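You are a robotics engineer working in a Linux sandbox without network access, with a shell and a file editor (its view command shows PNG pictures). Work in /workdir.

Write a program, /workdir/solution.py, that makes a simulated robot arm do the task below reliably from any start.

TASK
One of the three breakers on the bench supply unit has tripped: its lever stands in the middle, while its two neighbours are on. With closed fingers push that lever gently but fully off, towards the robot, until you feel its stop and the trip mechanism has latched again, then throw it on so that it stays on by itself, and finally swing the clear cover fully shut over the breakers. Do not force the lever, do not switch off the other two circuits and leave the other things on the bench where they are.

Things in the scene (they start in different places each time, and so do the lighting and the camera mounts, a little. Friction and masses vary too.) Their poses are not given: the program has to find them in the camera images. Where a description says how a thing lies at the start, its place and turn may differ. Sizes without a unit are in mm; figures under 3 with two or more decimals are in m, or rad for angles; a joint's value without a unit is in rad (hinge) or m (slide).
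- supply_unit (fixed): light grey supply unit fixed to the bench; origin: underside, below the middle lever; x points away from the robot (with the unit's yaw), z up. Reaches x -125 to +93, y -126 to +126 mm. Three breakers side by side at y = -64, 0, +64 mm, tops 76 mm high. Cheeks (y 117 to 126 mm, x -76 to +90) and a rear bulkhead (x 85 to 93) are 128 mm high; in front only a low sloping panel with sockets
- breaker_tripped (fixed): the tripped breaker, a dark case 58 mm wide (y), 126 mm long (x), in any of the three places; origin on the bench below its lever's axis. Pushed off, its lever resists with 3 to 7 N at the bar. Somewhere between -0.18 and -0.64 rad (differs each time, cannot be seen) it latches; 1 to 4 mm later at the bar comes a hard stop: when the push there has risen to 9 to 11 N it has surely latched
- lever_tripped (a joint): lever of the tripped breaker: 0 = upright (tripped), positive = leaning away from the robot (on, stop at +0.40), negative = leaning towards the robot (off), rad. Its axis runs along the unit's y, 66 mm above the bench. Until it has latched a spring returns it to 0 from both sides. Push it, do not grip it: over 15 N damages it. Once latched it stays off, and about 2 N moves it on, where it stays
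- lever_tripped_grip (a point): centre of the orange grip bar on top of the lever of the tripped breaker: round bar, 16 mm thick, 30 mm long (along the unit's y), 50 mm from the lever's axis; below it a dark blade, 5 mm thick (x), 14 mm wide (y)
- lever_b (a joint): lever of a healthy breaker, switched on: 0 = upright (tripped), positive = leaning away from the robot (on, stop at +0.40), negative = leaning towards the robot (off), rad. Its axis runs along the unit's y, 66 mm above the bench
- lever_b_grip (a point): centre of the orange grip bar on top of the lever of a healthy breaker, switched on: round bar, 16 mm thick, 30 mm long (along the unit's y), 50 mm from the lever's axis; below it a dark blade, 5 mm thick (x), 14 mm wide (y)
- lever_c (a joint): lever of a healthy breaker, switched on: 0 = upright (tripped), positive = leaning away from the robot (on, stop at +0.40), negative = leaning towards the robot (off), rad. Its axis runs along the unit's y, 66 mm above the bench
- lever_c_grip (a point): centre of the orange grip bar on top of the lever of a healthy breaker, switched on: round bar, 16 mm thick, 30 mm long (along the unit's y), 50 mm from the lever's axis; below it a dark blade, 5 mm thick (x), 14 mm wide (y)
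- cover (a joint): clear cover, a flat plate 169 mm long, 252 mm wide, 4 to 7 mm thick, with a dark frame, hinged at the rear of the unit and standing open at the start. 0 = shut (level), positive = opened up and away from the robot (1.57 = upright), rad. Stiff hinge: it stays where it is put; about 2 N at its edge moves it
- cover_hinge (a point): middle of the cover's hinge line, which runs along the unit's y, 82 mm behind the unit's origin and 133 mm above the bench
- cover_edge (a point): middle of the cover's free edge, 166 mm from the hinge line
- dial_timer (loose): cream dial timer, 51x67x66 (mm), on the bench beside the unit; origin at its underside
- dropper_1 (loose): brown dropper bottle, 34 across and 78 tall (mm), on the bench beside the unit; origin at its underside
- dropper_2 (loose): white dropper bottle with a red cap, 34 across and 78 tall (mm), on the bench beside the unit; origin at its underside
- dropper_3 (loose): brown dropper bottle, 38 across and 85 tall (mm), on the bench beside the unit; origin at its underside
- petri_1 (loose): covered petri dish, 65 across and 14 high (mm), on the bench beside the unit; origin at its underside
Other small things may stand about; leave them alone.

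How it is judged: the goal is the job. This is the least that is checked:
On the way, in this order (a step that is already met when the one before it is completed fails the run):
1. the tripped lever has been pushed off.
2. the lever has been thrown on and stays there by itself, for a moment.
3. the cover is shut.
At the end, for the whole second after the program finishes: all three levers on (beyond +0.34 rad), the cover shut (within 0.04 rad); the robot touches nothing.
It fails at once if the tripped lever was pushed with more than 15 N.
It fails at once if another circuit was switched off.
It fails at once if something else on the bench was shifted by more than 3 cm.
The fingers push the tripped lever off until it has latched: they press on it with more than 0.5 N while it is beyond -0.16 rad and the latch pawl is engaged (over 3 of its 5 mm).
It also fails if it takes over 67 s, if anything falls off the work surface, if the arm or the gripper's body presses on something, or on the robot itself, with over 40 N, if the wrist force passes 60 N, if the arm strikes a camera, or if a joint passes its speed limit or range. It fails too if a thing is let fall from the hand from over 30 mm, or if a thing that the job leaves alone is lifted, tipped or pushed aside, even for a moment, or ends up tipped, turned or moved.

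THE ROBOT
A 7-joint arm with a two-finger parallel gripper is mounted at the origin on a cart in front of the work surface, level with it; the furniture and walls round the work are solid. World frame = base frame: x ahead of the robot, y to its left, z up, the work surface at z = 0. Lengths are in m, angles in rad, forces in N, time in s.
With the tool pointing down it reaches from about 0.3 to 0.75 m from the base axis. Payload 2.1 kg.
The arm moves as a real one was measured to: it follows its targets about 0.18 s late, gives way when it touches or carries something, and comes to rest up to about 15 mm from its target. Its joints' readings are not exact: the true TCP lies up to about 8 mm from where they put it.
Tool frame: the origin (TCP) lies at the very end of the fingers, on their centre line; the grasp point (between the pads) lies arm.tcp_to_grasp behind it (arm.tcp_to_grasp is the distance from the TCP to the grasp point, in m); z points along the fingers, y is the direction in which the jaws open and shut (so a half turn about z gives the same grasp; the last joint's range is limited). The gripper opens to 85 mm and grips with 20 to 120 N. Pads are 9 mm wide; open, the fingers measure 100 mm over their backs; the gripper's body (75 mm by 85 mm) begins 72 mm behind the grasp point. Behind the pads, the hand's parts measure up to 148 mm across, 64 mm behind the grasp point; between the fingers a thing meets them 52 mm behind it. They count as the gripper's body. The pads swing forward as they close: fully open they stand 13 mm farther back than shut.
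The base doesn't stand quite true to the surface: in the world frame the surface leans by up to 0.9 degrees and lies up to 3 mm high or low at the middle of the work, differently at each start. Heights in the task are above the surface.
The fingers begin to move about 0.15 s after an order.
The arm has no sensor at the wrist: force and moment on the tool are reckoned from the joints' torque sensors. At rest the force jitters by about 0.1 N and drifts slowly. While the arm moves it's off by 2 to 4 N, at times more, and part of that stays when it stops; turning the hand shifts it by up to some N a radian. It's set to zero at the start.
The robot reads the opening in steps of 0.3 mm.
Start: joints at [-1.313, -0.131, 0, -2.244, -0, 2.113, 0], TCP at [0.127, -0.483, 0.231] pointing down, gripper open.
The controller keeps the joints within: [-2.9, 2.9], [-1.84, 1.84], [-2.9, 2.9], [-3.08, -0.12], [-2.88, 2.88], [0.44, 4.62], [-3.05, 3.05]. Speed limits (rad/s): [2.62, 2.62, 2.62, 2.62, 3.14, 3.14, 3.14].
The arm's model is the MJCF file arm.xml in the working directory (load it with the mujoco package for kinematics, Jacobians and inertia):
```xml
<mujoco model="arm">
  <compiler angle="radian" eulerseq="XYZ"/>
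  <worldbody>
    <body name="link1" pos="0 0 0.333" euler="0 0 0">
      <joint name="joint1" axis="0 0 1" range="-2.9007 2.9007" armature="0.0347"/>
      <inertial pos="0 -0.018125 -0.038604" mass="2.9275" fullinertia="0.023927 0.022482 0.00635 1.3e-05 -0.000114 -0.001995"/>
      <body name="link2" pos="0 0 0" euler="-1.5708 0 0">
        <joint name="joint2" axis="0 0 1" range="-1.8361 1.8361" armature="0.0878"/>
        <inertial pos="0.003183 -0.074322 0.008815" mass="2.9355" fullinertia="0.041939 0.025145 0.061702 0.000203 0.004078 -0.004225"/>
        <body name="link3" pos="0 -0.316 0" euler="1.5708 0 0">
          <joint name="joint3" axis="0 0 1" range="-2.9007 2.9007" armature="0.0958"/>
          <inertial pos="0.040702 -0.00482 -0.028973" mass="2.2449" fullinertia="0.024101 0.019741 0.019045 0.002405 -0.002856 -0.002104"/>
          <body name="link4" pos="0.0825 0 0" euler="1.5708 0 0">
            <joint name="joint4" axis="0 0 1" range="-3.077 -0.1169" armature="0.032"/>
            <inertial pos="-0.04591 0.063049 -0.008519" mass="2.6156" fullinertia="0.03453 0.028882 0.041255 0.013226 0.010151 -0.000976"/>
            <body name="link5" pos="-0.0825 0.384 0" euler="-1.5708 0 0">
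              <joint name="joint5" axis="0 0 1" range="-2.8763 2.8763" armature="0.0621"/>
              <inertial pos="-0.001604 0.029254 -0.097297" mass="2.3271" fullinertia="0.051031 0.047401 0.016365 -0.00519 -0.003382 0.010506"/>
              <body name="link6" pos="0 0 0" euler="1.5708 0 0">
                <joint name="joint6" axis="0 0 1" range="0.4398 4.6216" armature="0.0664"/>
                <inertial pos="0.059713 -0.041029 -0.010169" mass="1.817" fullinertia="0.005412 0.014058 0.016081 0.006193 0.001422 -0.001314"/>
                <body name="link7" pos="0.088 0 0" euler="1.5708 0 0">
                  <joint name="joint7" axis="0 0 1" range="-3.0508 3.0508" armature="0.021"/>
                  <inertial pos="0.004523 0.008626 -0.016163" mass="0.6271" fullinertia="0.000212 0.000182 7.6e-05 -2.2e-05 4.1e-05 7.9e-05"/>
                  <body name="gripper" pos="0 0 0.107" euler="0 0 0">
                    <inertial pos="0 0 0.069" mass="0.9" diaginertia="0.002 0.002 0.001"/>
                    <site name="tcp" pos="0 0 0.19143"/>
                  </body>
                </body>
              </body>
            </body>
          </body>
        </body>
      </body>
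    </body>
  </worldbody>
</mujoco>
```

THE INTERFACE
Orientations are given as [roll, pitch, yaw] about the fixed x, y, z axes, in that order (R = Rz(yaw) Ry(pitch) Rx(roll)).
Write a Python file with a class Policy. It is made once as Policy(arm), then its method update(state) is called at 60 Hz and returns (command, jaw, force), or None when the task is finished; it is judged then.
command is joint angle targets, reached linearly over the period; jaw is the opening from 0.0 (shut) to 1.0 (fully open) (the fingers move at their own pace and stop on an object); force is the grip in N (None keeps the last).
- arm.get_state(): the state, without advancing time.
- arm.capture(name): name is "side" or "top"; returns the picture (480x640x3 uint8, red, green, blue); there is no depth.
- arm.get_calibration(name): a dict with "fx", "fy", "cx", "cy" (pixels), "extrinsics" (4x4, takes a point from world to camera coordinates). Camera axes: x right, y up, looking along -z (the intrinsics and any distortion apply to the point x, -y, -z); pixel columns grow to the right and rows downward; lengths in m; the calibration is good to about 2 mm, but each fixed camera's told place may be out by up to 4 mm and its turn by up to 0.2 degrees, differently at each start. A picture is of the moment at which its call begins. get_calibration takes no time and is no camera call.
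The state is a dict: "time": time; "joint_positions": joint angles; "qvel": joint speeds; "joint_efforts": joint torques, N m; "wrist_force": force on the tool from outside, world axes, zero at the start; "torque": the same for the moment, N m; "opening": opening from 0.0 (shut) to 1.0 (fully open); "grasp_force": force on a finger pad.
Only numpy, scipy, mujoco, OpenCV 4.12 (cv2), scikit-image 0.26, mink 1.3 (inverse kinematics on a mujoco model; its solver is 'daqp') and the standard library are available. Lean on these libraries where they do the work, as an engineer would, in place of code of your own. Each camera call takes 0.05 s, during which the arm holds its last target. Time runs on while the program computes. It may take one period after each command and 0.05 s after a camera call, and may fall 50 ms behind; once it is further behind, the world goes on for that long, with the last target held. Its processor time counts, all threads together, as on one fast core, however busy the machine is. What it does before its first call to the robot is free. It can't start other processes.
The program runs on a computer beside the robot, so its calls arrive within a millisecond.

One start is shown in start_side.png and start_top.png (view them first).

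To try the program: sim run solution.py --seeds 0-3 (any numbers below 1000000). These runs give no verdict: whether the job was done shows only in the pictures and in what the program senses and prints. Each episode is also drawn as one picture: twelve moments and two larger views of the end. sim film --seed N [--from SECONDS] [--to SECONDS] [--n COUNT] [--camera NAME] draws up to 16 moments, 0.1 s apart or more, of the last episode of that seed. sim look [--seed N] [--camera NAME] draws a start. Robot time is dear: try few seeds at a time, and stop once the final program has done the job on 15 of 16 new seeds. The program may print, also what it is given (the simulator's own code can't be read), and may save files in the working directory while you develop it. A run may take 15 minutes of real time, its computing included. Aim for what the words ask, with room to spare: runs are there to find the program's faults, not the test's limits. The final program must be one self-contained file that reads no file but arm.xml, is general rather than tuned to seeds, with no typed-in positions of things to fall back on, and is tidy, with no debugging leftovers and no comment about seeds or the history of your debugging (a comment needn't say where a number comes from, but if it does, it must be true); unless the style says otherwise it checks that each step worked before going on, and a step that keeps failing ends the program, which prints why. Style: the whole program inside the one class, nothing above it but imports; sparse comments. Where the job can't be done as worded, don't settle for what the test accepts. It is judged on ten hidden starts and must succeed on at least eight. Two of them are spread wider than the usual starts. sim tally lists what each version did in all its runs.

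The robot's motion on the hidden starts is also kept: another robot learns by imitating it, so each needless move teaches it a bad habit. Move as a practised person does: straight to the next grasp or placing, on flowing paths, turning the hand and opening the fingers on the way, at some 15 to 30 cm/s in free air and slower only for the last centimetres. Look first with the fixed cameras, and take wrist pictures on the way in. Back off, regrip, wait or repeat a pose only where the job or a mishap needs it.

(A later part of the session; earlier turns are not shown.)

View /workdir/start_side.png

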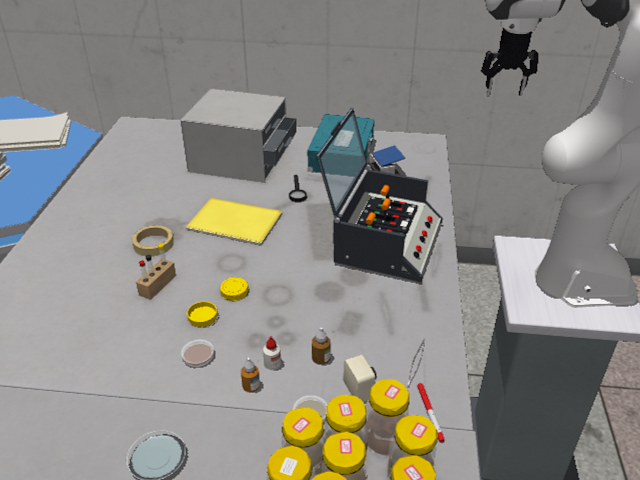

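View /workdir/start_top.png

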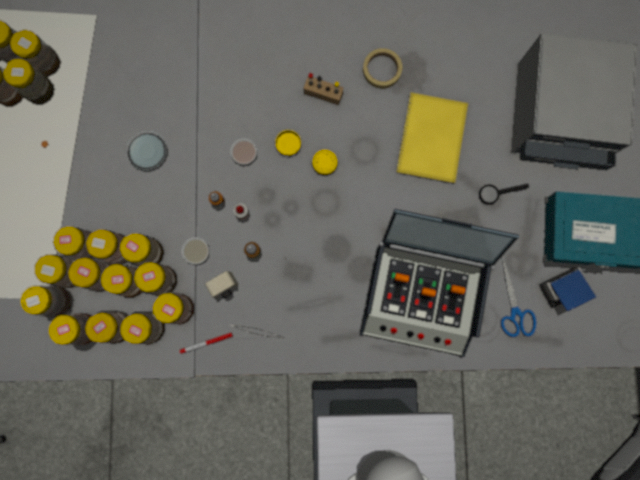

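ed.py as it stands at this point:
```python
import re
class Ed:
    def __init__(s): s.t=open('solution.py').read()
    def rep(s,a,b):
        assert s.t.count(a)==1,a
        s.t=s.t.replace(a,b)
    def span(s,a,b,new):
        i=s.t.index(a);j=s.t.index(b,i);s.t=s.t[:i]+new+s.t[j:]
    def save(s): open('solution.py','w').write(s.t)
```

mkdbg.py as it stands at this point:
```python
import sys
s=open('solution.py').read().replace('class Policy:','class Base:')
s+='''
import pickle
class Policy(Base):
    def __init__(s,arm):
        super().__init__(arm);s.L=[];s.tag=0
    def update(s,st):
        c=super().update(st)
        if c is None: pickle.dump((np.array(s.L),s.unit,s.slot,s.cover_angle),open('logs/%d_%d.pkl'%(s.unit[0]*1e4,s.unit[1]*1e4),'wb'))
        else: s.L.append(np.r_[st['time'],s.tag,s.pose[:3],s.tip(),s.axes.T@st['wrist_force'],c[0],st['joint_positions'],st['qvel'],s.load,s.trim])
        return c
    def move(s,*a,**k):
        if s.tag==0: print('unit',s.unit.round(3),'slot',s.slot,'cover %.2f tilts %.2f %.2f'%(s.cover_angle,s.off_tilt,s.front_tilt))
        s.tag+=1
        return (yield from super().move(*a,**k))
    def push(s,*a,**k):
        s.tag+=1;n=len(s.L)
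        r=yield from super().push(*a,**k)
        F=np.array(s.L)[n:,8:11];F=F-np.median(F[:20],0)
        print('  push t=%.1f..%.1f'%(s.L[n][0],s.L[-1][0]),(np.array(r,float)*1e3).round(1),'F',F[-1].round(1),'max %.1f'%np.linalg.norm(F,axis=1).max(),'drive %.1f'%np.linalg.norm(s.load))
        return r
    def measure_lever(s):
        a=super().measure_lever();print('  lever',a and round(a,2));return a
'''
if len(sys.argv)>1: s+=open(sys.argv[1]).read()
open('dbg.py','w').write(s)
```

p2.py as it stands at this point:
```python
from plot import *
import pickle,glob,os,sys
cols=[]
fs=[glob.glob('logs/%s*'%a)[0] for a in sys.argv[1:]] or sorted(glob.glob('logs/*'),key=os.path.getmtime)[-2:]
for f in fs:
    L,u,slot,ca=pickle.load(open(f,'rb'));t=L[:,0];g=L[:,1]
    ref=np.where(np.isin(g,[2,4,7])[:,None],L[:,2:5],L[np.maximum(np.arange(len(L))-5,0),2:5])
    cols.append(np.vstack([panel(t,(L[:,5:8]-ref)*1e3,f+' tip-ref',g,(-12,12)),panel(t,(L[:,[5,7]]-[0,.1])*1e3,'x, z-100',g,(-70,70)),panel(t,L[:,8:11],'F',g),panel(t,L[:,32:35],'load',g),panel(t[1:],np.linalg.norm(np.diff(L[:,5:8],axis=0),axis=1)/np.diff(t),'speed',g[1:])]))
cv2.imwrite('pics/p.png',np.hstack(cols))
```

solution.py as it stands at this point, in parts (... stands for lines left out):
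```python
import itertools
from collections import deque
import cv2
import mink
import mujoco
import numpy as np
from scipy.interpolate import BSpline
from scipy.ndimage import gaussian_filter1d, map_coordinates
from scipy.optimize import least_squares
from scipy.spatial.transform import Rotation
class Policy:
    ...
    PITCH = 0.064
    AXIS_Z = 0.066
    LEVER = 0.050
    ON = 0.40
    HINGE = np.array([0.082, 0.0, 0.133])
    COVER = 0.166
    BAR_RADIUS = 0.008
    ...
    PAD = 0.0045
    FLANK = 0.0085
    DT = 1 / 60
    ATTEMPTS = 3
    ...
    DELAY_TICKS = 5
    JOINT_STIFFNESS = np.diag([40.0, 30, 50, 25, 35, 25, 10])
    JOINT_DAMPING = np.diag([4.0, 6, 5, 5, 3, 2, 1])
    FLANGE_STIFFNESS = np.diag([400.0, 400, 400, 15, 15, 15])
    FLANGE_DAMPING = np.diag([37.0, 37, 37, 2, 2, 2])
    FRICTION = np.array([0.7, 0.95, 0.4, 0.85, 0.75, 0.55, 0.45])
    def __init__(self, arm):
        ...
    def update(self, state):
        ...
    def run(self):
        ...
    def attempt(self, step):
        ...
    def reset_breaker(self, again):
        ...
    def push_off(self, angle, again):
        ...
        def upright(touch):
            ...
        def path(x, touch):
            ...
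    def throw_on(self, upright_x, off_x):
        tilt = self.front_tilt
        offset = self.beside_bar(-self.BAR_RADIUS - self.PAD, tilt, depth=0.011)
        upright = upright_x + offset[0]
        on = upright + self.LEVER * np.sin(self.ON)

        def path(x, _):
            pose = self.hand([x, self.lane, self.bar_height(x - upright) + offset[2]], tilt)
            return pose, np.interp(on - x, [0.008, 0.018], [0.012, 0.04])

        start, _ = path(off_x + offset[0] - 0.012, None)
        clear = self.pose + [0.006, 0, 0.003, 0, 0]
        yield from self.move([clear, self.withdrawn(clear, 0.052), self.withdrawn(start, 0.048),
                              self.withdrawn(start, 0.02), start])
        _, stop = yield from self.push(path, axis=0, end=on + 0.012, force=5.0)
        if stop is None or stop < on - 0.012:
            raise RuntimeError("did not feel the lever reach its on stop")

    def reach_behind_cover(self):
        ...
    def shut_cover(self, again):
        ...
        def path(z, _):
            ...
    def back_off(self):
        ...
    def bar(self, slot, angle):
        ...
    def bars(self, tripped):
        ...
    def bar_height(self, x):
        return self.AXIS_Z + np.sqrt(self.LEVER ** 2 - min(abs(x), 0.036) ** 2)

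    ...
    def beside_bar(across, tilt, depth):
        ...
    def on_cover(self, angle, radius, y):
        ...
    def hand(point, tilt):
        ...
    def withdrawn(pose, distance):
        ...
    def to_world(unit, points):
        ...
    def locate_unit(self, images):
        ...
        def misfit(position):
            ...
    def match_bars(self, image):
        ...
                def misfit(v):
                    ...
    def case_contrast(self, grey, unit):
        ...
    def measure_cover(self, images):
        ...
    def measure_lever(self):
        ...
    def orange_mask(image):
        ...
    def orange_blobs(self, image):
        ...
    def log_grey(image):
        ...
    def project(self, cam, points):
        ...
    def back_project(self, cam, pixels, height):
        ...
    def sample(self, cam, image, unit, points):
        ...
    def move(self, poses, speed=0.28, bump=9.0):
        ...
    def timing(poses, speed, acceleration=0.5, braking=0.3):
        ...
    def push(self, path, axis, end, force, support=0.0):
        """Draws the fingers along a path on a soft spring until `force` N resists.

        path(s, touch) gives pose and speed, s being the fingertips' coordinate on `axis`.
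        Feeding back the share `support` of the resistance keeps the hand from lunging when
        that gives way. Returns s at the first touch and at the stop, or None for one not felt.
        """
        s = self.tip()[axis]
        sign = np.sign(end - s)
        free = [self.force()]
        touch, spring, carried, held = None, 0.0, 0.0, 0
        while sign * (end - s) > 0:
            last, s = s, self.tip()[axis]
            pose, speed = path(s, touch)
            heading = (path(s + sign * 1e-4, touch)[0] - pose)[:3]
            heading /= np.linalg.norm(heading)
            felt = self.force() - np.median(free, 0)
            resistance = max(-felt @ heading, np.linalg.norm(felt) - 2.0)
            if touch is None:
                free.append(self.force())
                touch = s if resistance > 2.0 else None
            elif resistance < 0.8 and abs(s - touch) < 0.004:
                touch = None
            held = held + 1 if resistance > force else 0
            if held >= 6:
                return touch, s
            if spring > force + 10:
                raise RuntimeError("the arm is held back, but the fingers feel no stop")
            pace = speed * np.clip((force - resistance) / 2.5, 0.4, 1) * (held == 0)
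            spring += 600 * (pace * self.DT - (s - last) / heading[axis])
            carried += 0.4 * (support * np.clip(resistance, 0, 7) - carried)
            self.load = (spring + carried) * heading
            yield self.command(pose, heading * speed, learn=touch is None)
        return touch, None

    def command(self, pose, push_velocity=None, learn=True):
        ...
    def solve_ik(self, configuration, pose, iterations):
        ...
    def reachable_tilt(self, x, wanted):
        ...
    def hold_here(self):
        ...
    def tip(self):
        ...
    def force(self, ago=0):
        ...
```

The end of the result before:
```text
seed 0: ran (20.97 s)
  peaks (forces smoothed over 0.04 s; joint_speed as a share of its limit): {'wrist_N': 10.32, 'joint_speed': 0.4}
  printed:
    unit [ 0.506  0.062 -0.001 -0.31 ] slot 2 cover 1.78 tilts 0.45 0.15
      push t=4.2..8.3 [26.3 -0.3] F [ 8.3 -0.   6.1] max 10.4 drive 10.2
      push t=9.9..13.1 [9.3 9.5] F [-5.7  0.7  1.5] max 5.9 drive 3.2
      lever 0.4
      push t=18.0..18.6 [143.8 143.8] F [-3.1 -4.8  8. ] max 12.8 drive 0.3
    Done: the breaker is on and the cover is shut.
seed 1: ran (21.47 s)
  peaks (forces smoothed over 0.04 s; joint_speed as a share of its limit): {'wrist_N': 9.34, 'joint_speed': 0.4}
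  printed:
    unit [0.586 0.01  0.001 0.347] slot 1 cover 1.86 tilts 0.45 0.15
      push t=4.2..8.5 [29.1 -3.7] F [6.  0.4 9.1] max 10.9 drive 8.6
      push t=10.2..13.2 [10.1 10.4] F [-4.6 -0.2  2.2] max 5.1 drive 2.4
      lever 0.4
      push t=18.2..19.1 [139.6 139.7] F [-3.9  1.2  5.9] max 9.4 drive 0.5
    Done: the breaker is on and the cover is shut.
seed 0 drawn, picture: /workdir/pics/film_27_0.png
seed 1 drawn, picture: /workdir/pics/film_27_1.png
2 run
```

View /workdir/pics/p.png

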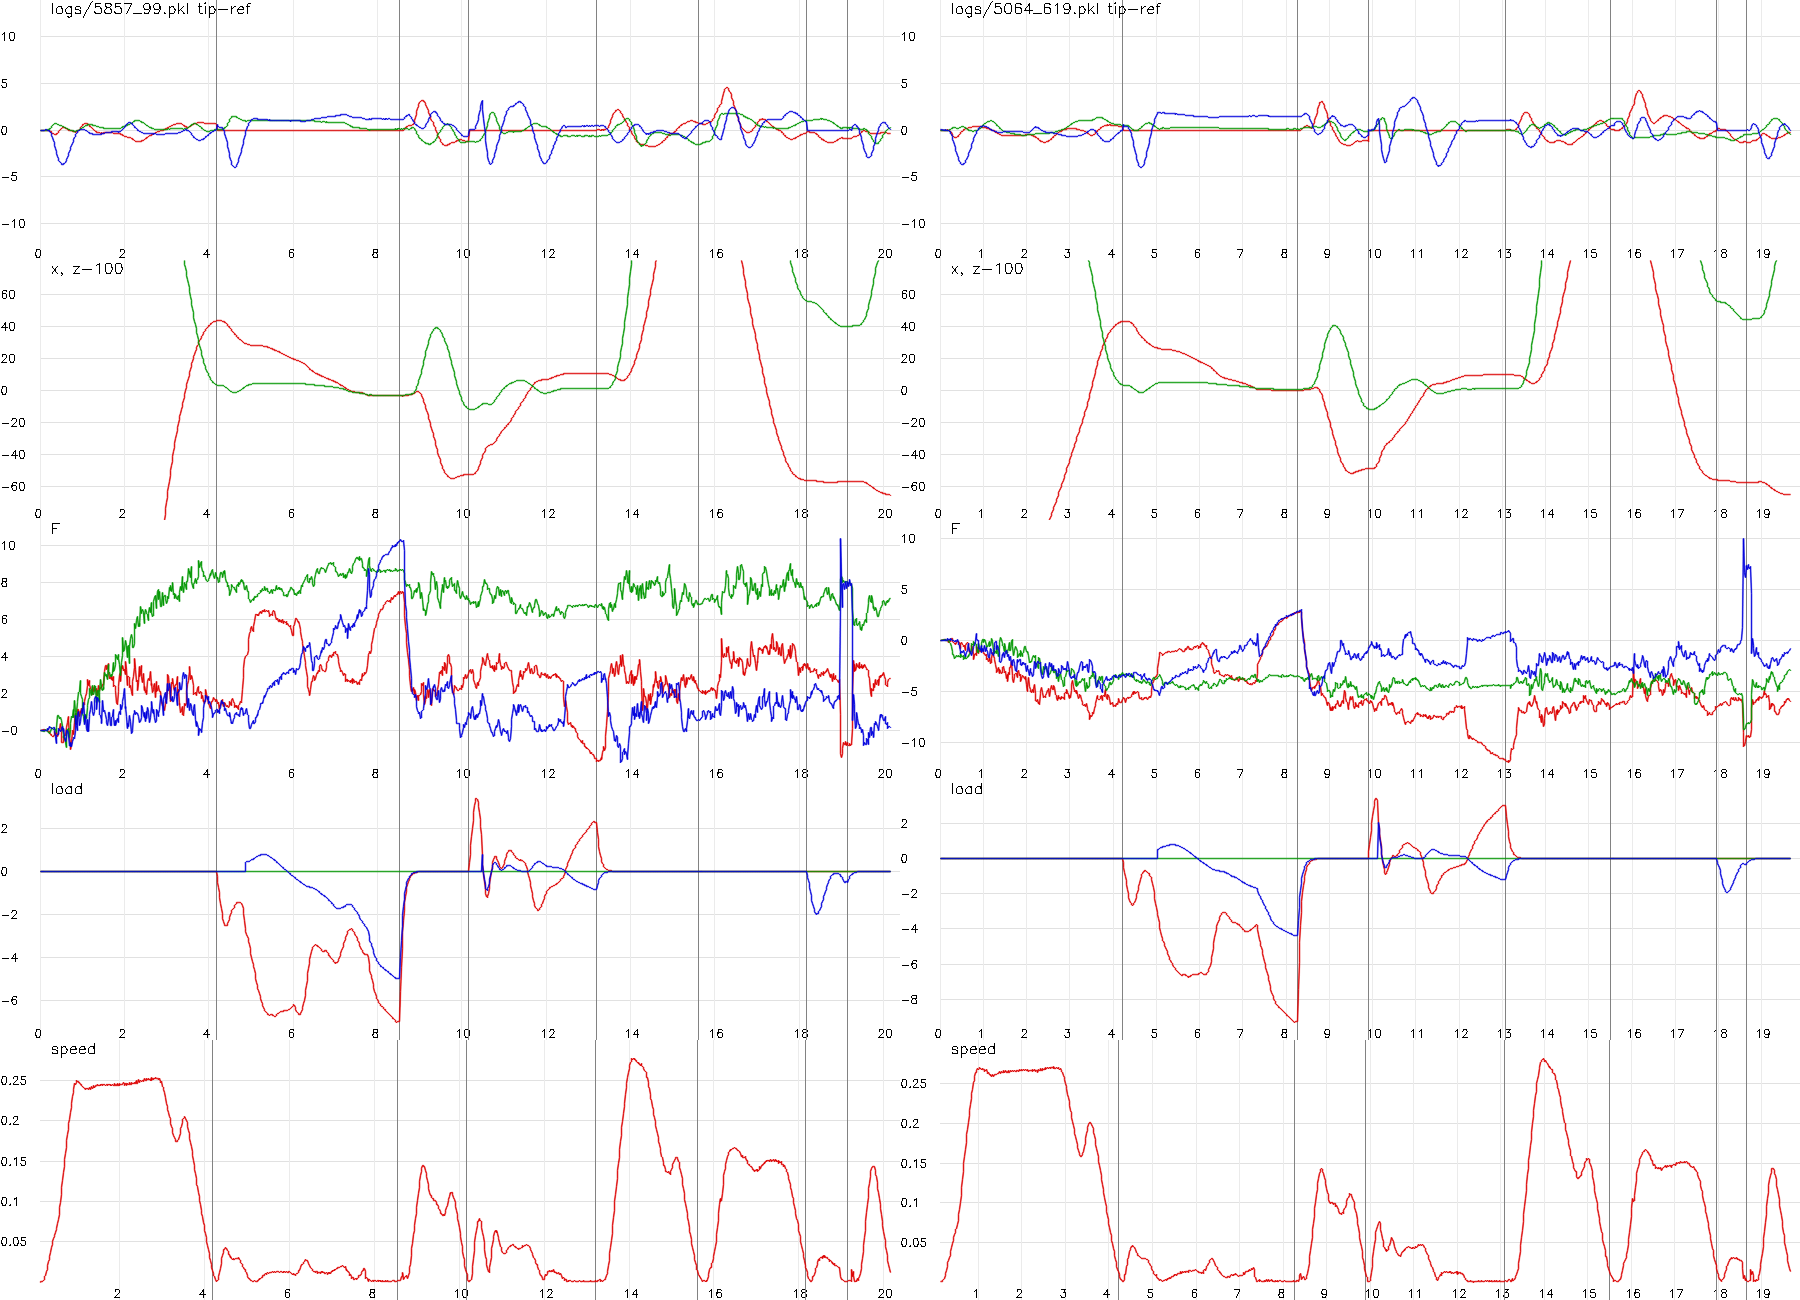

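```bash
cd /workdir; python - <<'E'
from ed import Ed
e=Ed()
e.rep('''        return self.AXIS_Z + np.sqrt(self.LEVER ** 2 - min(abs(x), 0.036) ** 2)''','''        """Height of the bar at x from upright, levelling out beyond the lever's travel."""
        x = x / (1 + (x / 0.038) ** 6) ** (1 / 6)
        return self.AXIS_Z + np.sqrt(self.LEVER ** 2 - x ** 2)''')
e.rep('''        touch, spring, carried''','''        speeds = deque([0.0], maxlen=self.DELAY_TICKS + 3)
        touch, spring, carried''')
e.rep('''            pace = speed * np.clip((force - resistance) / 2.5, 0.4, 1) * (held == 0)
''','''            speeds.append(speeds[-1] + 0.2 * (speed - speeds[-1]))
            pace = 0.0 if held else speeds[0] * np.interp(resistance, [7, 9], [1, 0.6])
''')
e.rep("on + 0.012, force=5.0","on + 0.012, force=4.5")
e.rep("[0.008, 0.018], [0.012, 0.04]","[0.008, 0.018], [0.014, 0.04]")
e.save()
E
python mkdbg.py; sim run dbg.py --seeds 7,11,14,16; python p2.py 434 552
```

View /workdir/pics/p.png

```text
seed 7: ran (20.72 s)
  peaks (forces smoothed over 0.04 s; joint_speed as a share of its limit): {'wrist_N': 12.19, 'joint_speed': 0.29}
  printed:
    unit [ 0.434  0.09   0.    -0.087] slot 0 cover 1.74 tilts 0.25 0.10
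      push t=3.8..7.9 [23.7 -8.2] F [9.5 0.8 4.6] max 10.6 drive 7.7
      push t=9.5..12.4 [8.4 8.8] F [-4.5 -0.8  2.5] max 5.2 drive 7.0
      lever 0.4
      push t=17.2..18.4 [137.6 137.6] F [-7.2 -1.3 10.2] max 14.5 drive 0.1
    Done: the breaker is on and the cover is shut.
seed 11: ran (19.48 s)
  peaks (forces smoothed over 0.04 s; joint_speed as a share of its limit): {'wrist_N': 10.03, 'joint_speed': 0.4}
  printed:
    unit [ 0.552 -0.033 -0.    -0.724] slot 0 cover 1.66 tilts 0.45 0.15
      push t=3.6..7.1 [23.6  3.9] F [ 9.6 -0.8  4.2] max 10.5 drive 10.0
      push t=8.7..11.2 [9.1 9.3] F [-4.5  0.6  4.3] max 6.3 drive 3.9
      lever 0.4
      push t=16.0..17.2 [137.8 137.7] F [-5.2 -3.2  7.2] max 11.2 drive 0.5
    Done: the breaker is on and the cover is shut.
seed 14: ran (20.38 s, 0.05 s of it while the program computed)
  peaks (forces smoothed over 0.04 s; joint_speed as a share of its limit): {'wrist_N': 12.08, 'joint_speed': 0.39}
  printed:
    unit [0.585 0.037 0.001 0.682] slot 2 cover 1.76 tilts 0.45 0.15
      push t=4.5..8.2 [23.1  3.6] F [10.1 -0.1  2.7] max 10.5 drive 12.4
      push t=9.9..12.0 [5.6 5.7] F [-4.5  0.1  1.5] max 4.8 drive 2.4
      lever 0.4
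      push t=16.9..18.1 [139. 139.] F [-3.5  4.1  6.2] max 9.9 drive 1.3
    Done: the breaker is on and the cover is shut.
seed 16: ran (18.97 s)
  peaks (forces smoothed over 0.04 s; joint_speed as a share of its limit): {'wrist_N': 12.47, 'joint_speed': 0.28}
  printed:
    unit [0.426 0.111 0.001 0.373] slot 1 cover 1.86 tilts 0.25 0.15
      push t=4.2..7.4 [27.8  5.8] F [10.   0.2  2.4] max 10.3 drive 9.5
      push t=9.0..10.7 [10.8 10.9] F [-5.9  1.   5.2] max 8.1 drive 0.7
      lever 0.4
      push t=15.7..16.6 [142.1 142.2] F [-6.4  1.4  9. ] max 12.6 drive 0.3
    Done: the breaker is on and the cover is shut.
seed 7 drawn, picture: /workdir/pics/film_31_7.png
seed 11 drawn, picture: /workdir/pics/film_31_11.png
seed 14 drawn, picture: /workdir/pics/film_31_14.png
seed 16 drawn, picture: /workdir/pics/film_31_16.png
4 run
Traceback (most recent call last):
  File "/workdir/p2.py", line 4, in <module>
    fs=[glob.glob('logs/%s*'%a)[0] for a in sys.argv[1:]] or sorted(glob.glob('logs/*'),key=os.path.getmtime)[-2:]
        ~~~~~~~~~~~~~~~~~~~~~~~^^^
IndexError: list index out of range
```

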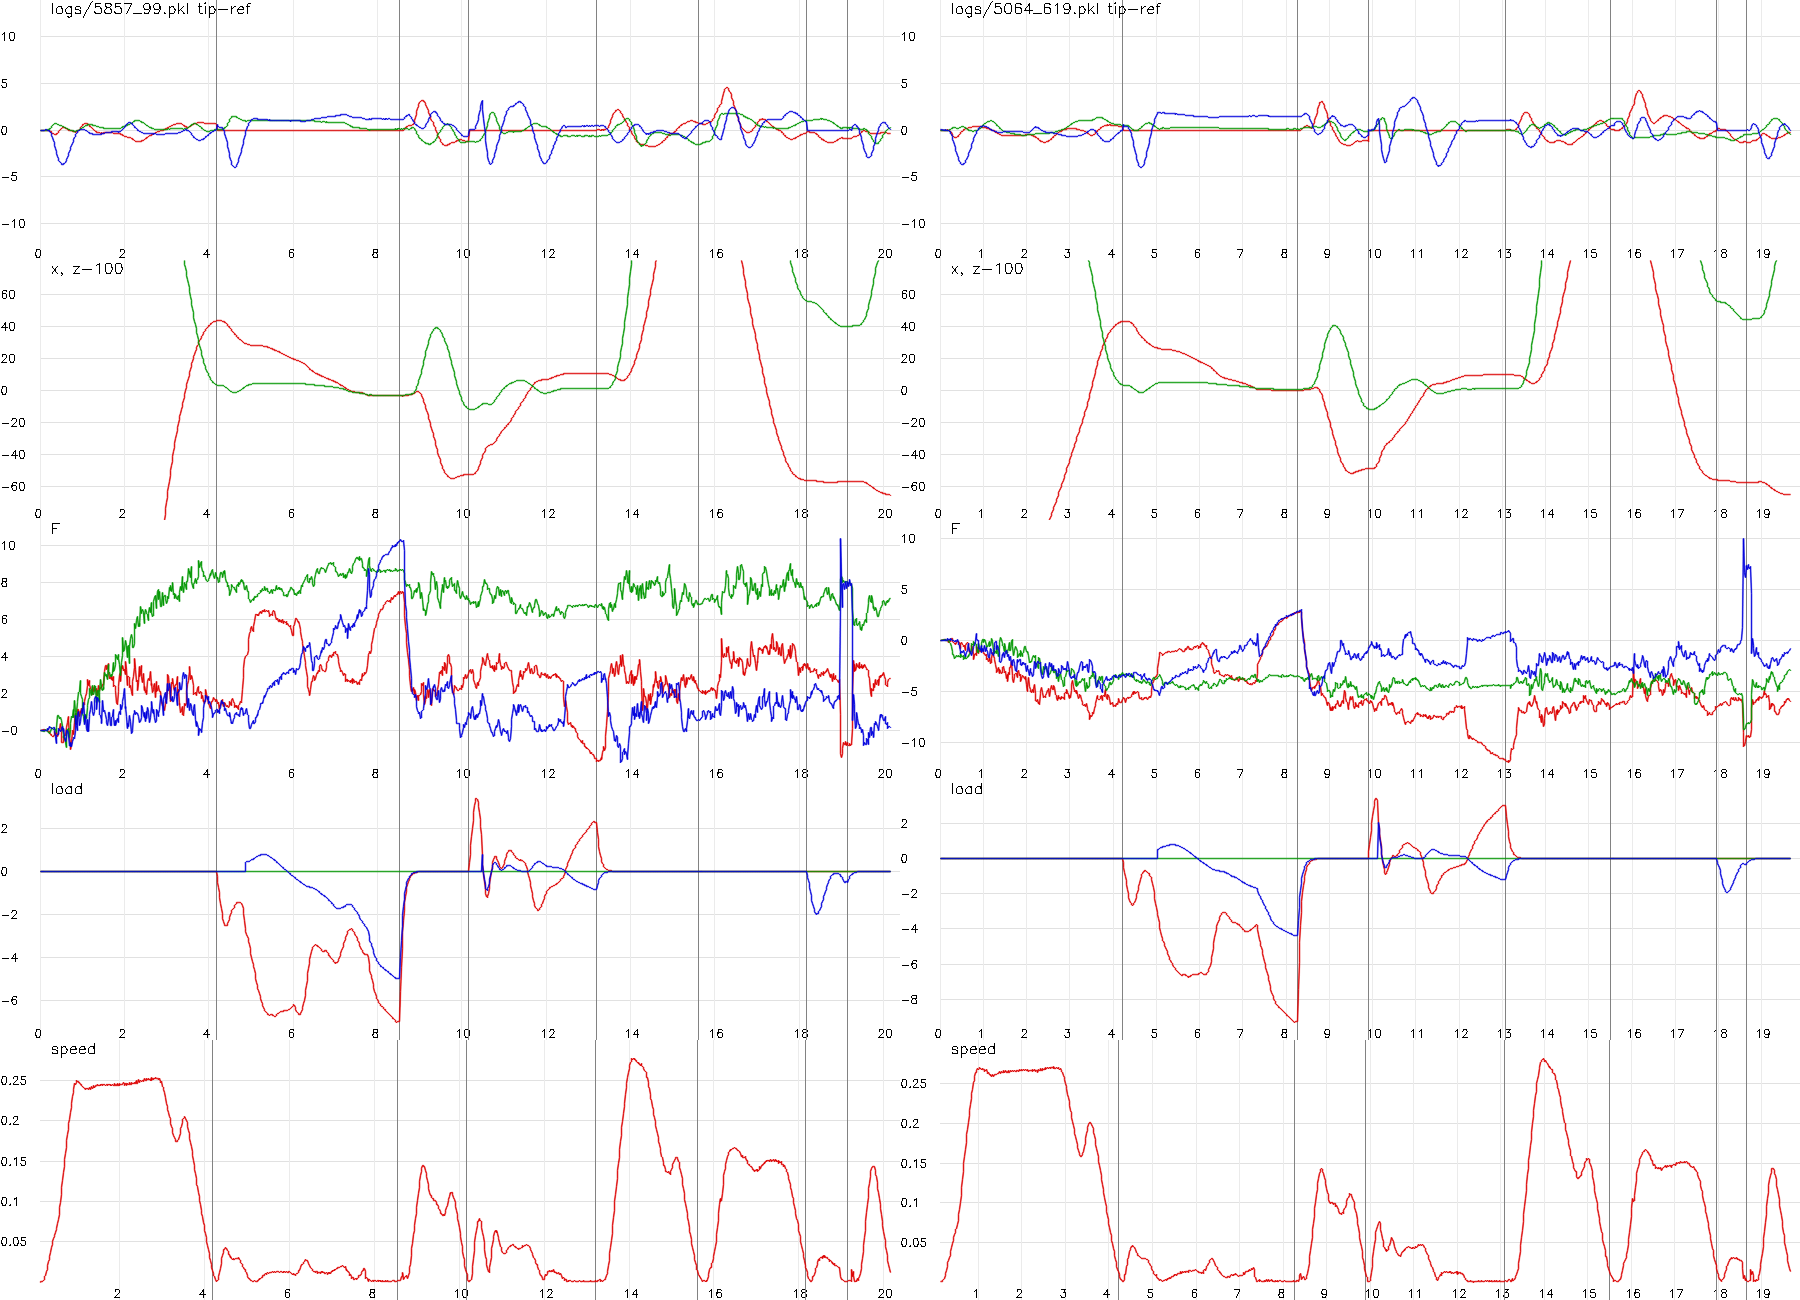

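```bash
cd /workdir; ls logs; python p2.py 43 42
```

View /workdir/pics/p.png

View /workdir/pics/film_31_7.png

```text
4258_1107.pkl
4337_902.pkl
5064_619.pkl
5521_-326.pkl
5849_373.pkl
5857_99.pkl
```

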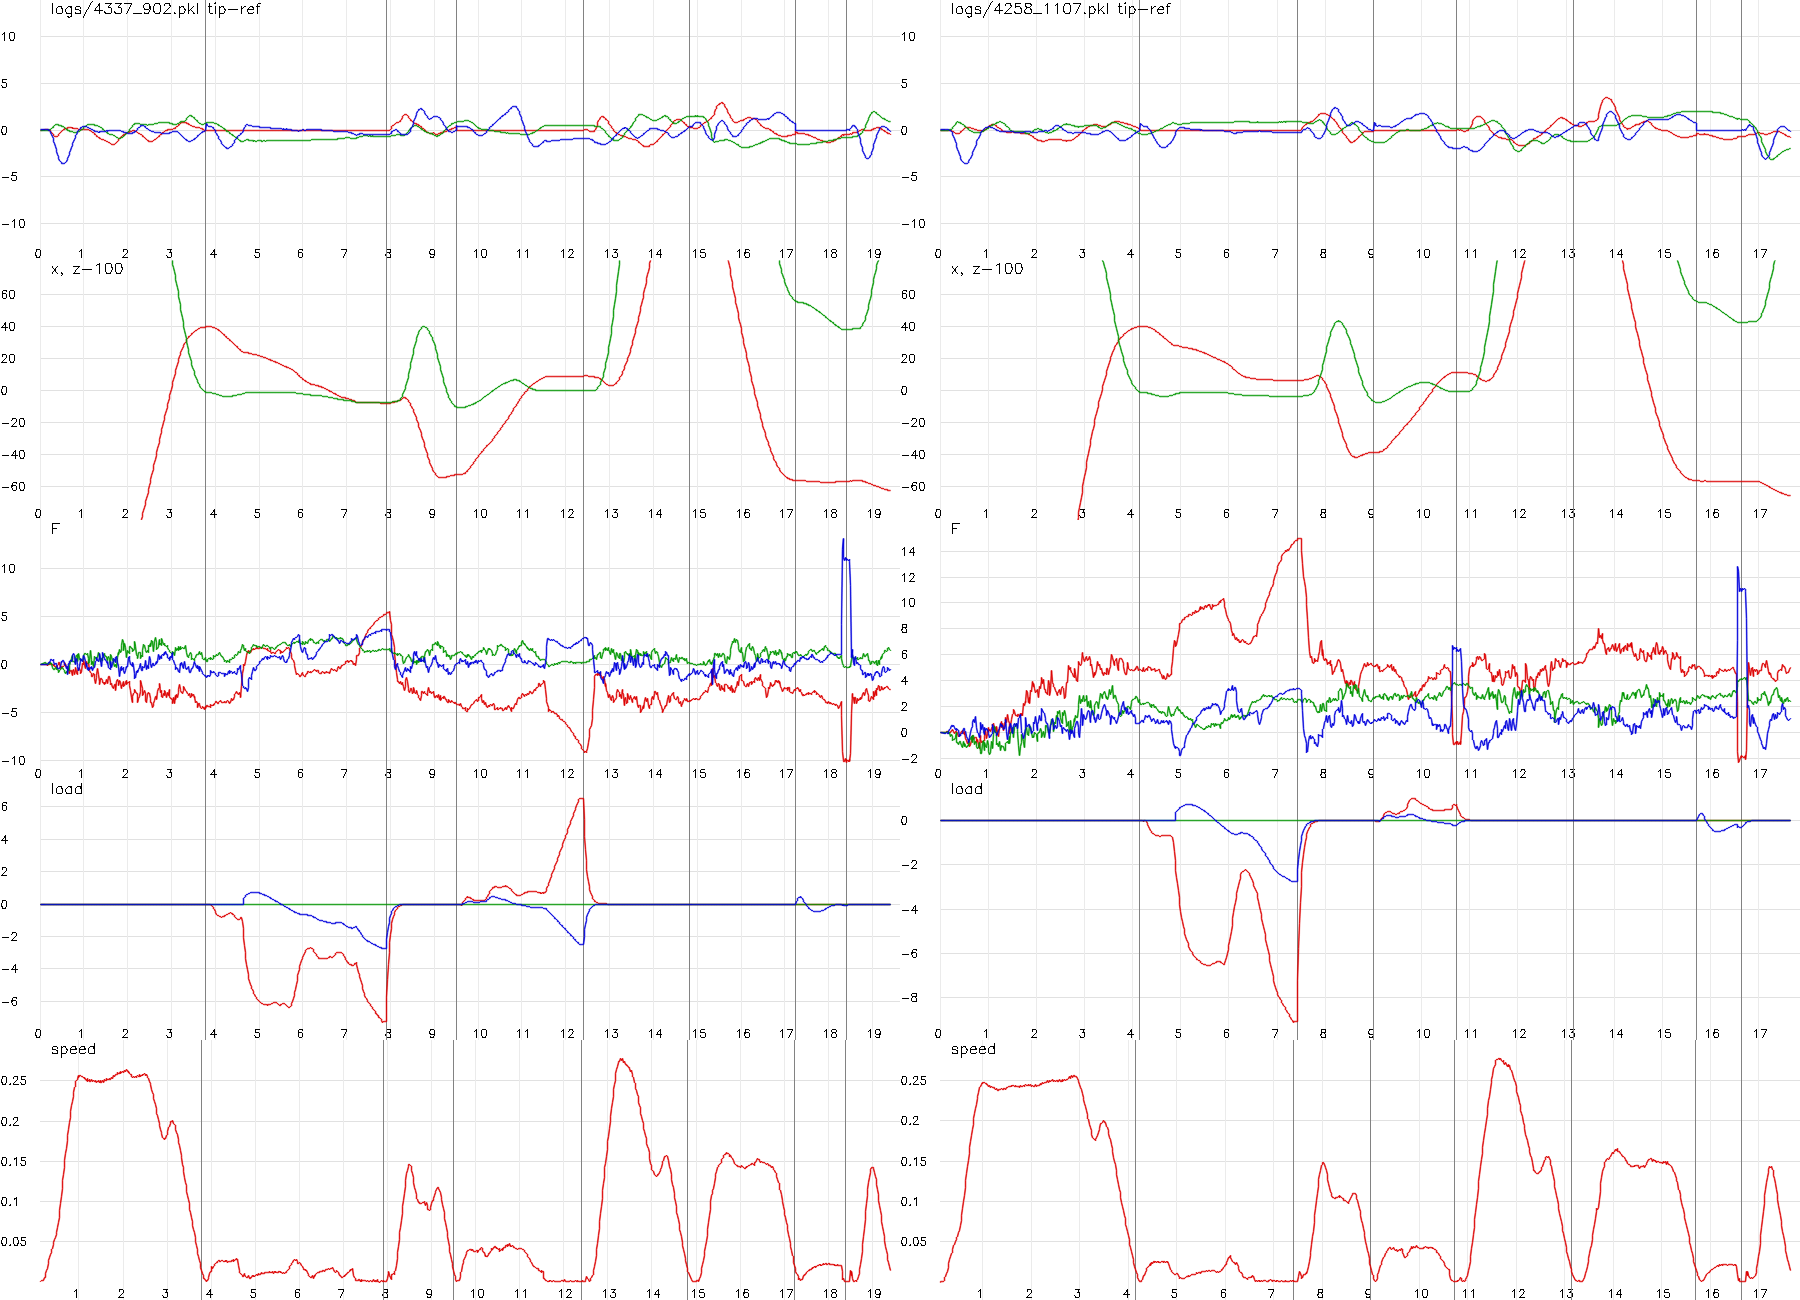

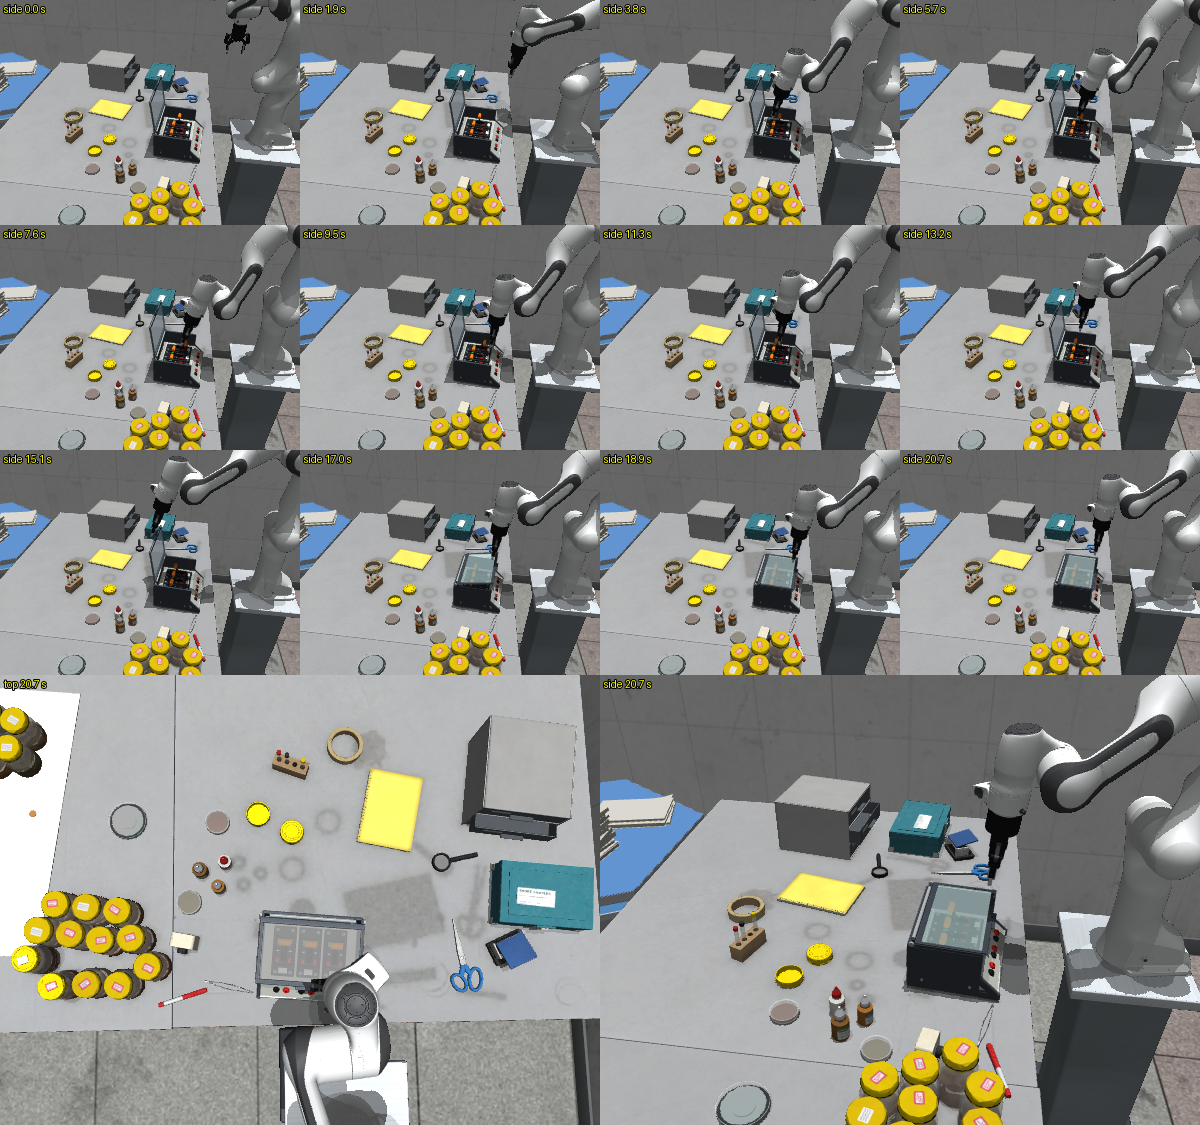

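```bash
cd /workdir; cat > sweep.py <<'E'
import numpy as np,mujoco,io,contextlib
from solution import Policy
from multiprocessing import Pool
from scipy.spatial.transform import Rotation
np.set_printoptions(precision=2,suppress=True,linewidth=220)
class A:
    def capture(s,n): pass
    def get_calibration(s,n): pass
class K(Policy):
    def locate_unit(s,im): s.axes=Rotation.from_euler('z',s.unit[3]).as_matrix()
    def measure_cover(s,im): return s.ca
    def measure_lever(s): return .4
    def push(s,path,axis,end,force,support=0):
        x=s.pose[axis];n=s.n=getattr(s,'n',-1)+1;stop=[x-.018-.033,.009,.139][n];t=x-.018
        for v in np.arange(x,stop,np.sign(stop-x)*.02/60): yield s.command(path(v,t if n==0 and v<t else None)[0])
        return t,stop
def one(i):
    r=np.random.default_rng(i);p=K(A());p.unit=np.array([r.uniform(.39,.64),r.uniform(-.16,.18),0,r.uniform(-.85,.85)]);p.slot=r.integers(3);p.ca=r.uniform(1.65,1.95)
    q=np.array([-1.313,-.131,0,-2.244,0,2.113,0]);Q=[];E=[];P=[]
    with contextlib.redirect_stdout(io.StringIO()):
      while p.update(dict(joint_positions=q,wrist_force=np.zeros(3))) is not None:
        q=p.planned.q;Q.append(q);P.append(p.pose);E.append(np.linalg.norm(p.planned.data.site_xpos[0]-p.to_world(p.unit,p.pose[:3])))
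    Q=np.array(Q);v=np.abs(np.diff(Q,axis=0)).max(0)*60
    return np.r_[p.unit[[0,1,3]],p.slot,p.off_tilt,p.front_tilt,max(E)*1e3,v.max(),v.argmax()+1,Q[:,3].min(),Q[:,3].max(),np.abs(Q[:,4]).max(),Q[:,5].max(),np.abs(Q[:,6]).max()]
if __name__=='__main__':
    R=np.array(Pool(4).map(one,range(240)))
    print('x y yaw slot tilt ftilt err vmax j q4min q4max q5 q6 q7')
    for k,s in((6,-1),(7,-1),(9,1),(10,-1),(11,-1),(4,1)): print(k);print(R[np.argsort(s*R[:,k])[:5]])
    print(np.percentile(R[:,4],[10,25,50,75]))
E
time OMP_NUM_THREADS=1 python sweep.py
```

```text
x y yaw slot tilt ftilt err vmax j q4min q4max q5 q6 q7
6
[[ 0.45  0.16 -0.53  0.    0.45  0.15  0.49  1.26  1.   -3.02 -2.24  0.98  2.77  1.75]
 [ 0.48  0.08  0.38  2.    0.45  0.15  0.05  2.19  5.   -2.93 -1.99  0.84  3.18  0.78]
 [ 0.49  0.04  0.02  0.    0.45  0.15  0.05  1.99  5.   -2.86 -2.    0.74  3.19  0.67]
 [ 0.48  0.1   0.29  2.    0.45  0.15  0.05  1.73  5.   -2.94 -2.02  0.6   3.2   0.53]
 [ 0.48  0.07  0.03  0.    0.45  0.15  0.03  1.01  5.   -2.87 -2.01  0.28  3.22  0.23]]
7
[[ 0.48  0.08  0.38  2.    0.45  0.15  0.05  2.19  5.   -2.93 -1.99  0.84  3.18  0.78]
 [ 0.49  0.04  0.02  0.    0.45  0.15  0.05  1.99  5.   -2.86 -2.    0.74  3.19  0.67]
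 [ 0.49  0.15  0.03  0.    0.45  0.15  0.02  1.93  5.   -2.89 -1.99  0.91  3.14  0.92]
 [ 0.48  0.04 -0.18  1.    0.45  0.15  0.01  1.92  5.   -2.91 -2.03  1.09  3.07  1.23]
 [ 0.47  0.12 -0.23  0.    0.45  0.15  0.01  1.81  5.   -2.97 -2.18  1.13  3.01  1.38]]
9
[[ 0.45  0.16 -0.53  0.    0.45  0.15  0.49  1.26  1.   -3.02 -2.24  0.98  2.77  1.75]
 [ 0.39  0.16 -0.74  2.    0.45  0.15  0.    1.23  1.   -3.   -2.14  0.78  2.55  1.99]
 [ 0.41  0.01 -0.37  2.    0.4   0.15  0.    1.14  5.   -2.98 -2.24  0.9   2.9   1.38]
 [ 0.47  0.12 -0.23  0.    0.45  0.15  0.01  1.81  5.   -2.97 -2.18  1.13  3.01  1.38]
 [ 0.41 -0.02 -0.77  1.    0.4   0.15  0.    1.01  1.   -2.97 -2.24  0.87  2.8   1.59]]
10
[[ 0.64 -0.15 -0.64  2.    0.45  0.15  0.    0.99  4.   -2.54 -0.9   0.69  2.79  1.14]
 [ 0.64  0.13 -0.48  2.    0.45  0.15  0.    0.94  5.   -2.73 -1.05  0.69  2.61  1.39]
 [ 0.62  0.16 -0.38  2.    0.45  0.15  0.    0.97  5.   -2.76 -1.11  0.71  2.66  1.37]
 [ 0.62 -0.14  0.29  0.    0.45  0.15  0.    1.02  5.   -2.38 -1.18  0.74  2.75  1.29]
 [ 0.64  0.11  0.23  2.    0.45  0.15  0.    0.9   6.   -2.73 -1.21  0.13  3.06  0.15]]
11
[[ 0.47  0.12 -0.23  0.    0.45  0.15  0.01  1.81  5.   -2.97 -2.18  1.13  3.01  1.38]
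 [ 0.45  0.02  0.44  1.    0.45  0.15  0.01  1.73  5.   -2.89 -2.2   1.13  2.99  1.42]
 [ 0.48 -0.09 -0.7   0.    0.45  0.15  0.01  1.72  5.   -2.89 -2.13  1.12  3.    1.4 ]
 [ 0.49  0.09 -0.3   0.    0.45  0.15  0.01  1.79  5.   -2.93 -2.08  1.12  3.02  1.36]
 [ 0.47 -0.08 -0.54  1.    0.45  0.15  0.01  1.73  5.   -2.87 -2.03  1.11  3.01  1.36]]
4
[[ 0.41 -0.08  0.51  2.    0.1   0.    0.    0.62  1.   -2.92 -2.24  0.2   2.65  0.72]
 [ 0.39  0.14 -0.44  0.    0.1  -0.05  0.    1.02  1.   -2.93 -2.24  0.22  2.64  0.81]
 [ 0.4   0.01  0.03  1.    0.15  0.    0.    0.74  1.   -2.89 -2.24  0.02  2.75  0.21]
 [ 0.4   0.   -0.06  1.    0.15  0.    0.    0.76  1.   -2.89 -2.24  0.03  2.75  0.17]
 [ 0.41 -0.08  0.25  2.    0.15  0.    0.    0.66  1.   -2.91 -2.24  0.12  2.74  0.45]]
[0.25 0.45 0.45 0.45]

real	0m44.435s
user	2m37.022s
sys	0m0.276s
```

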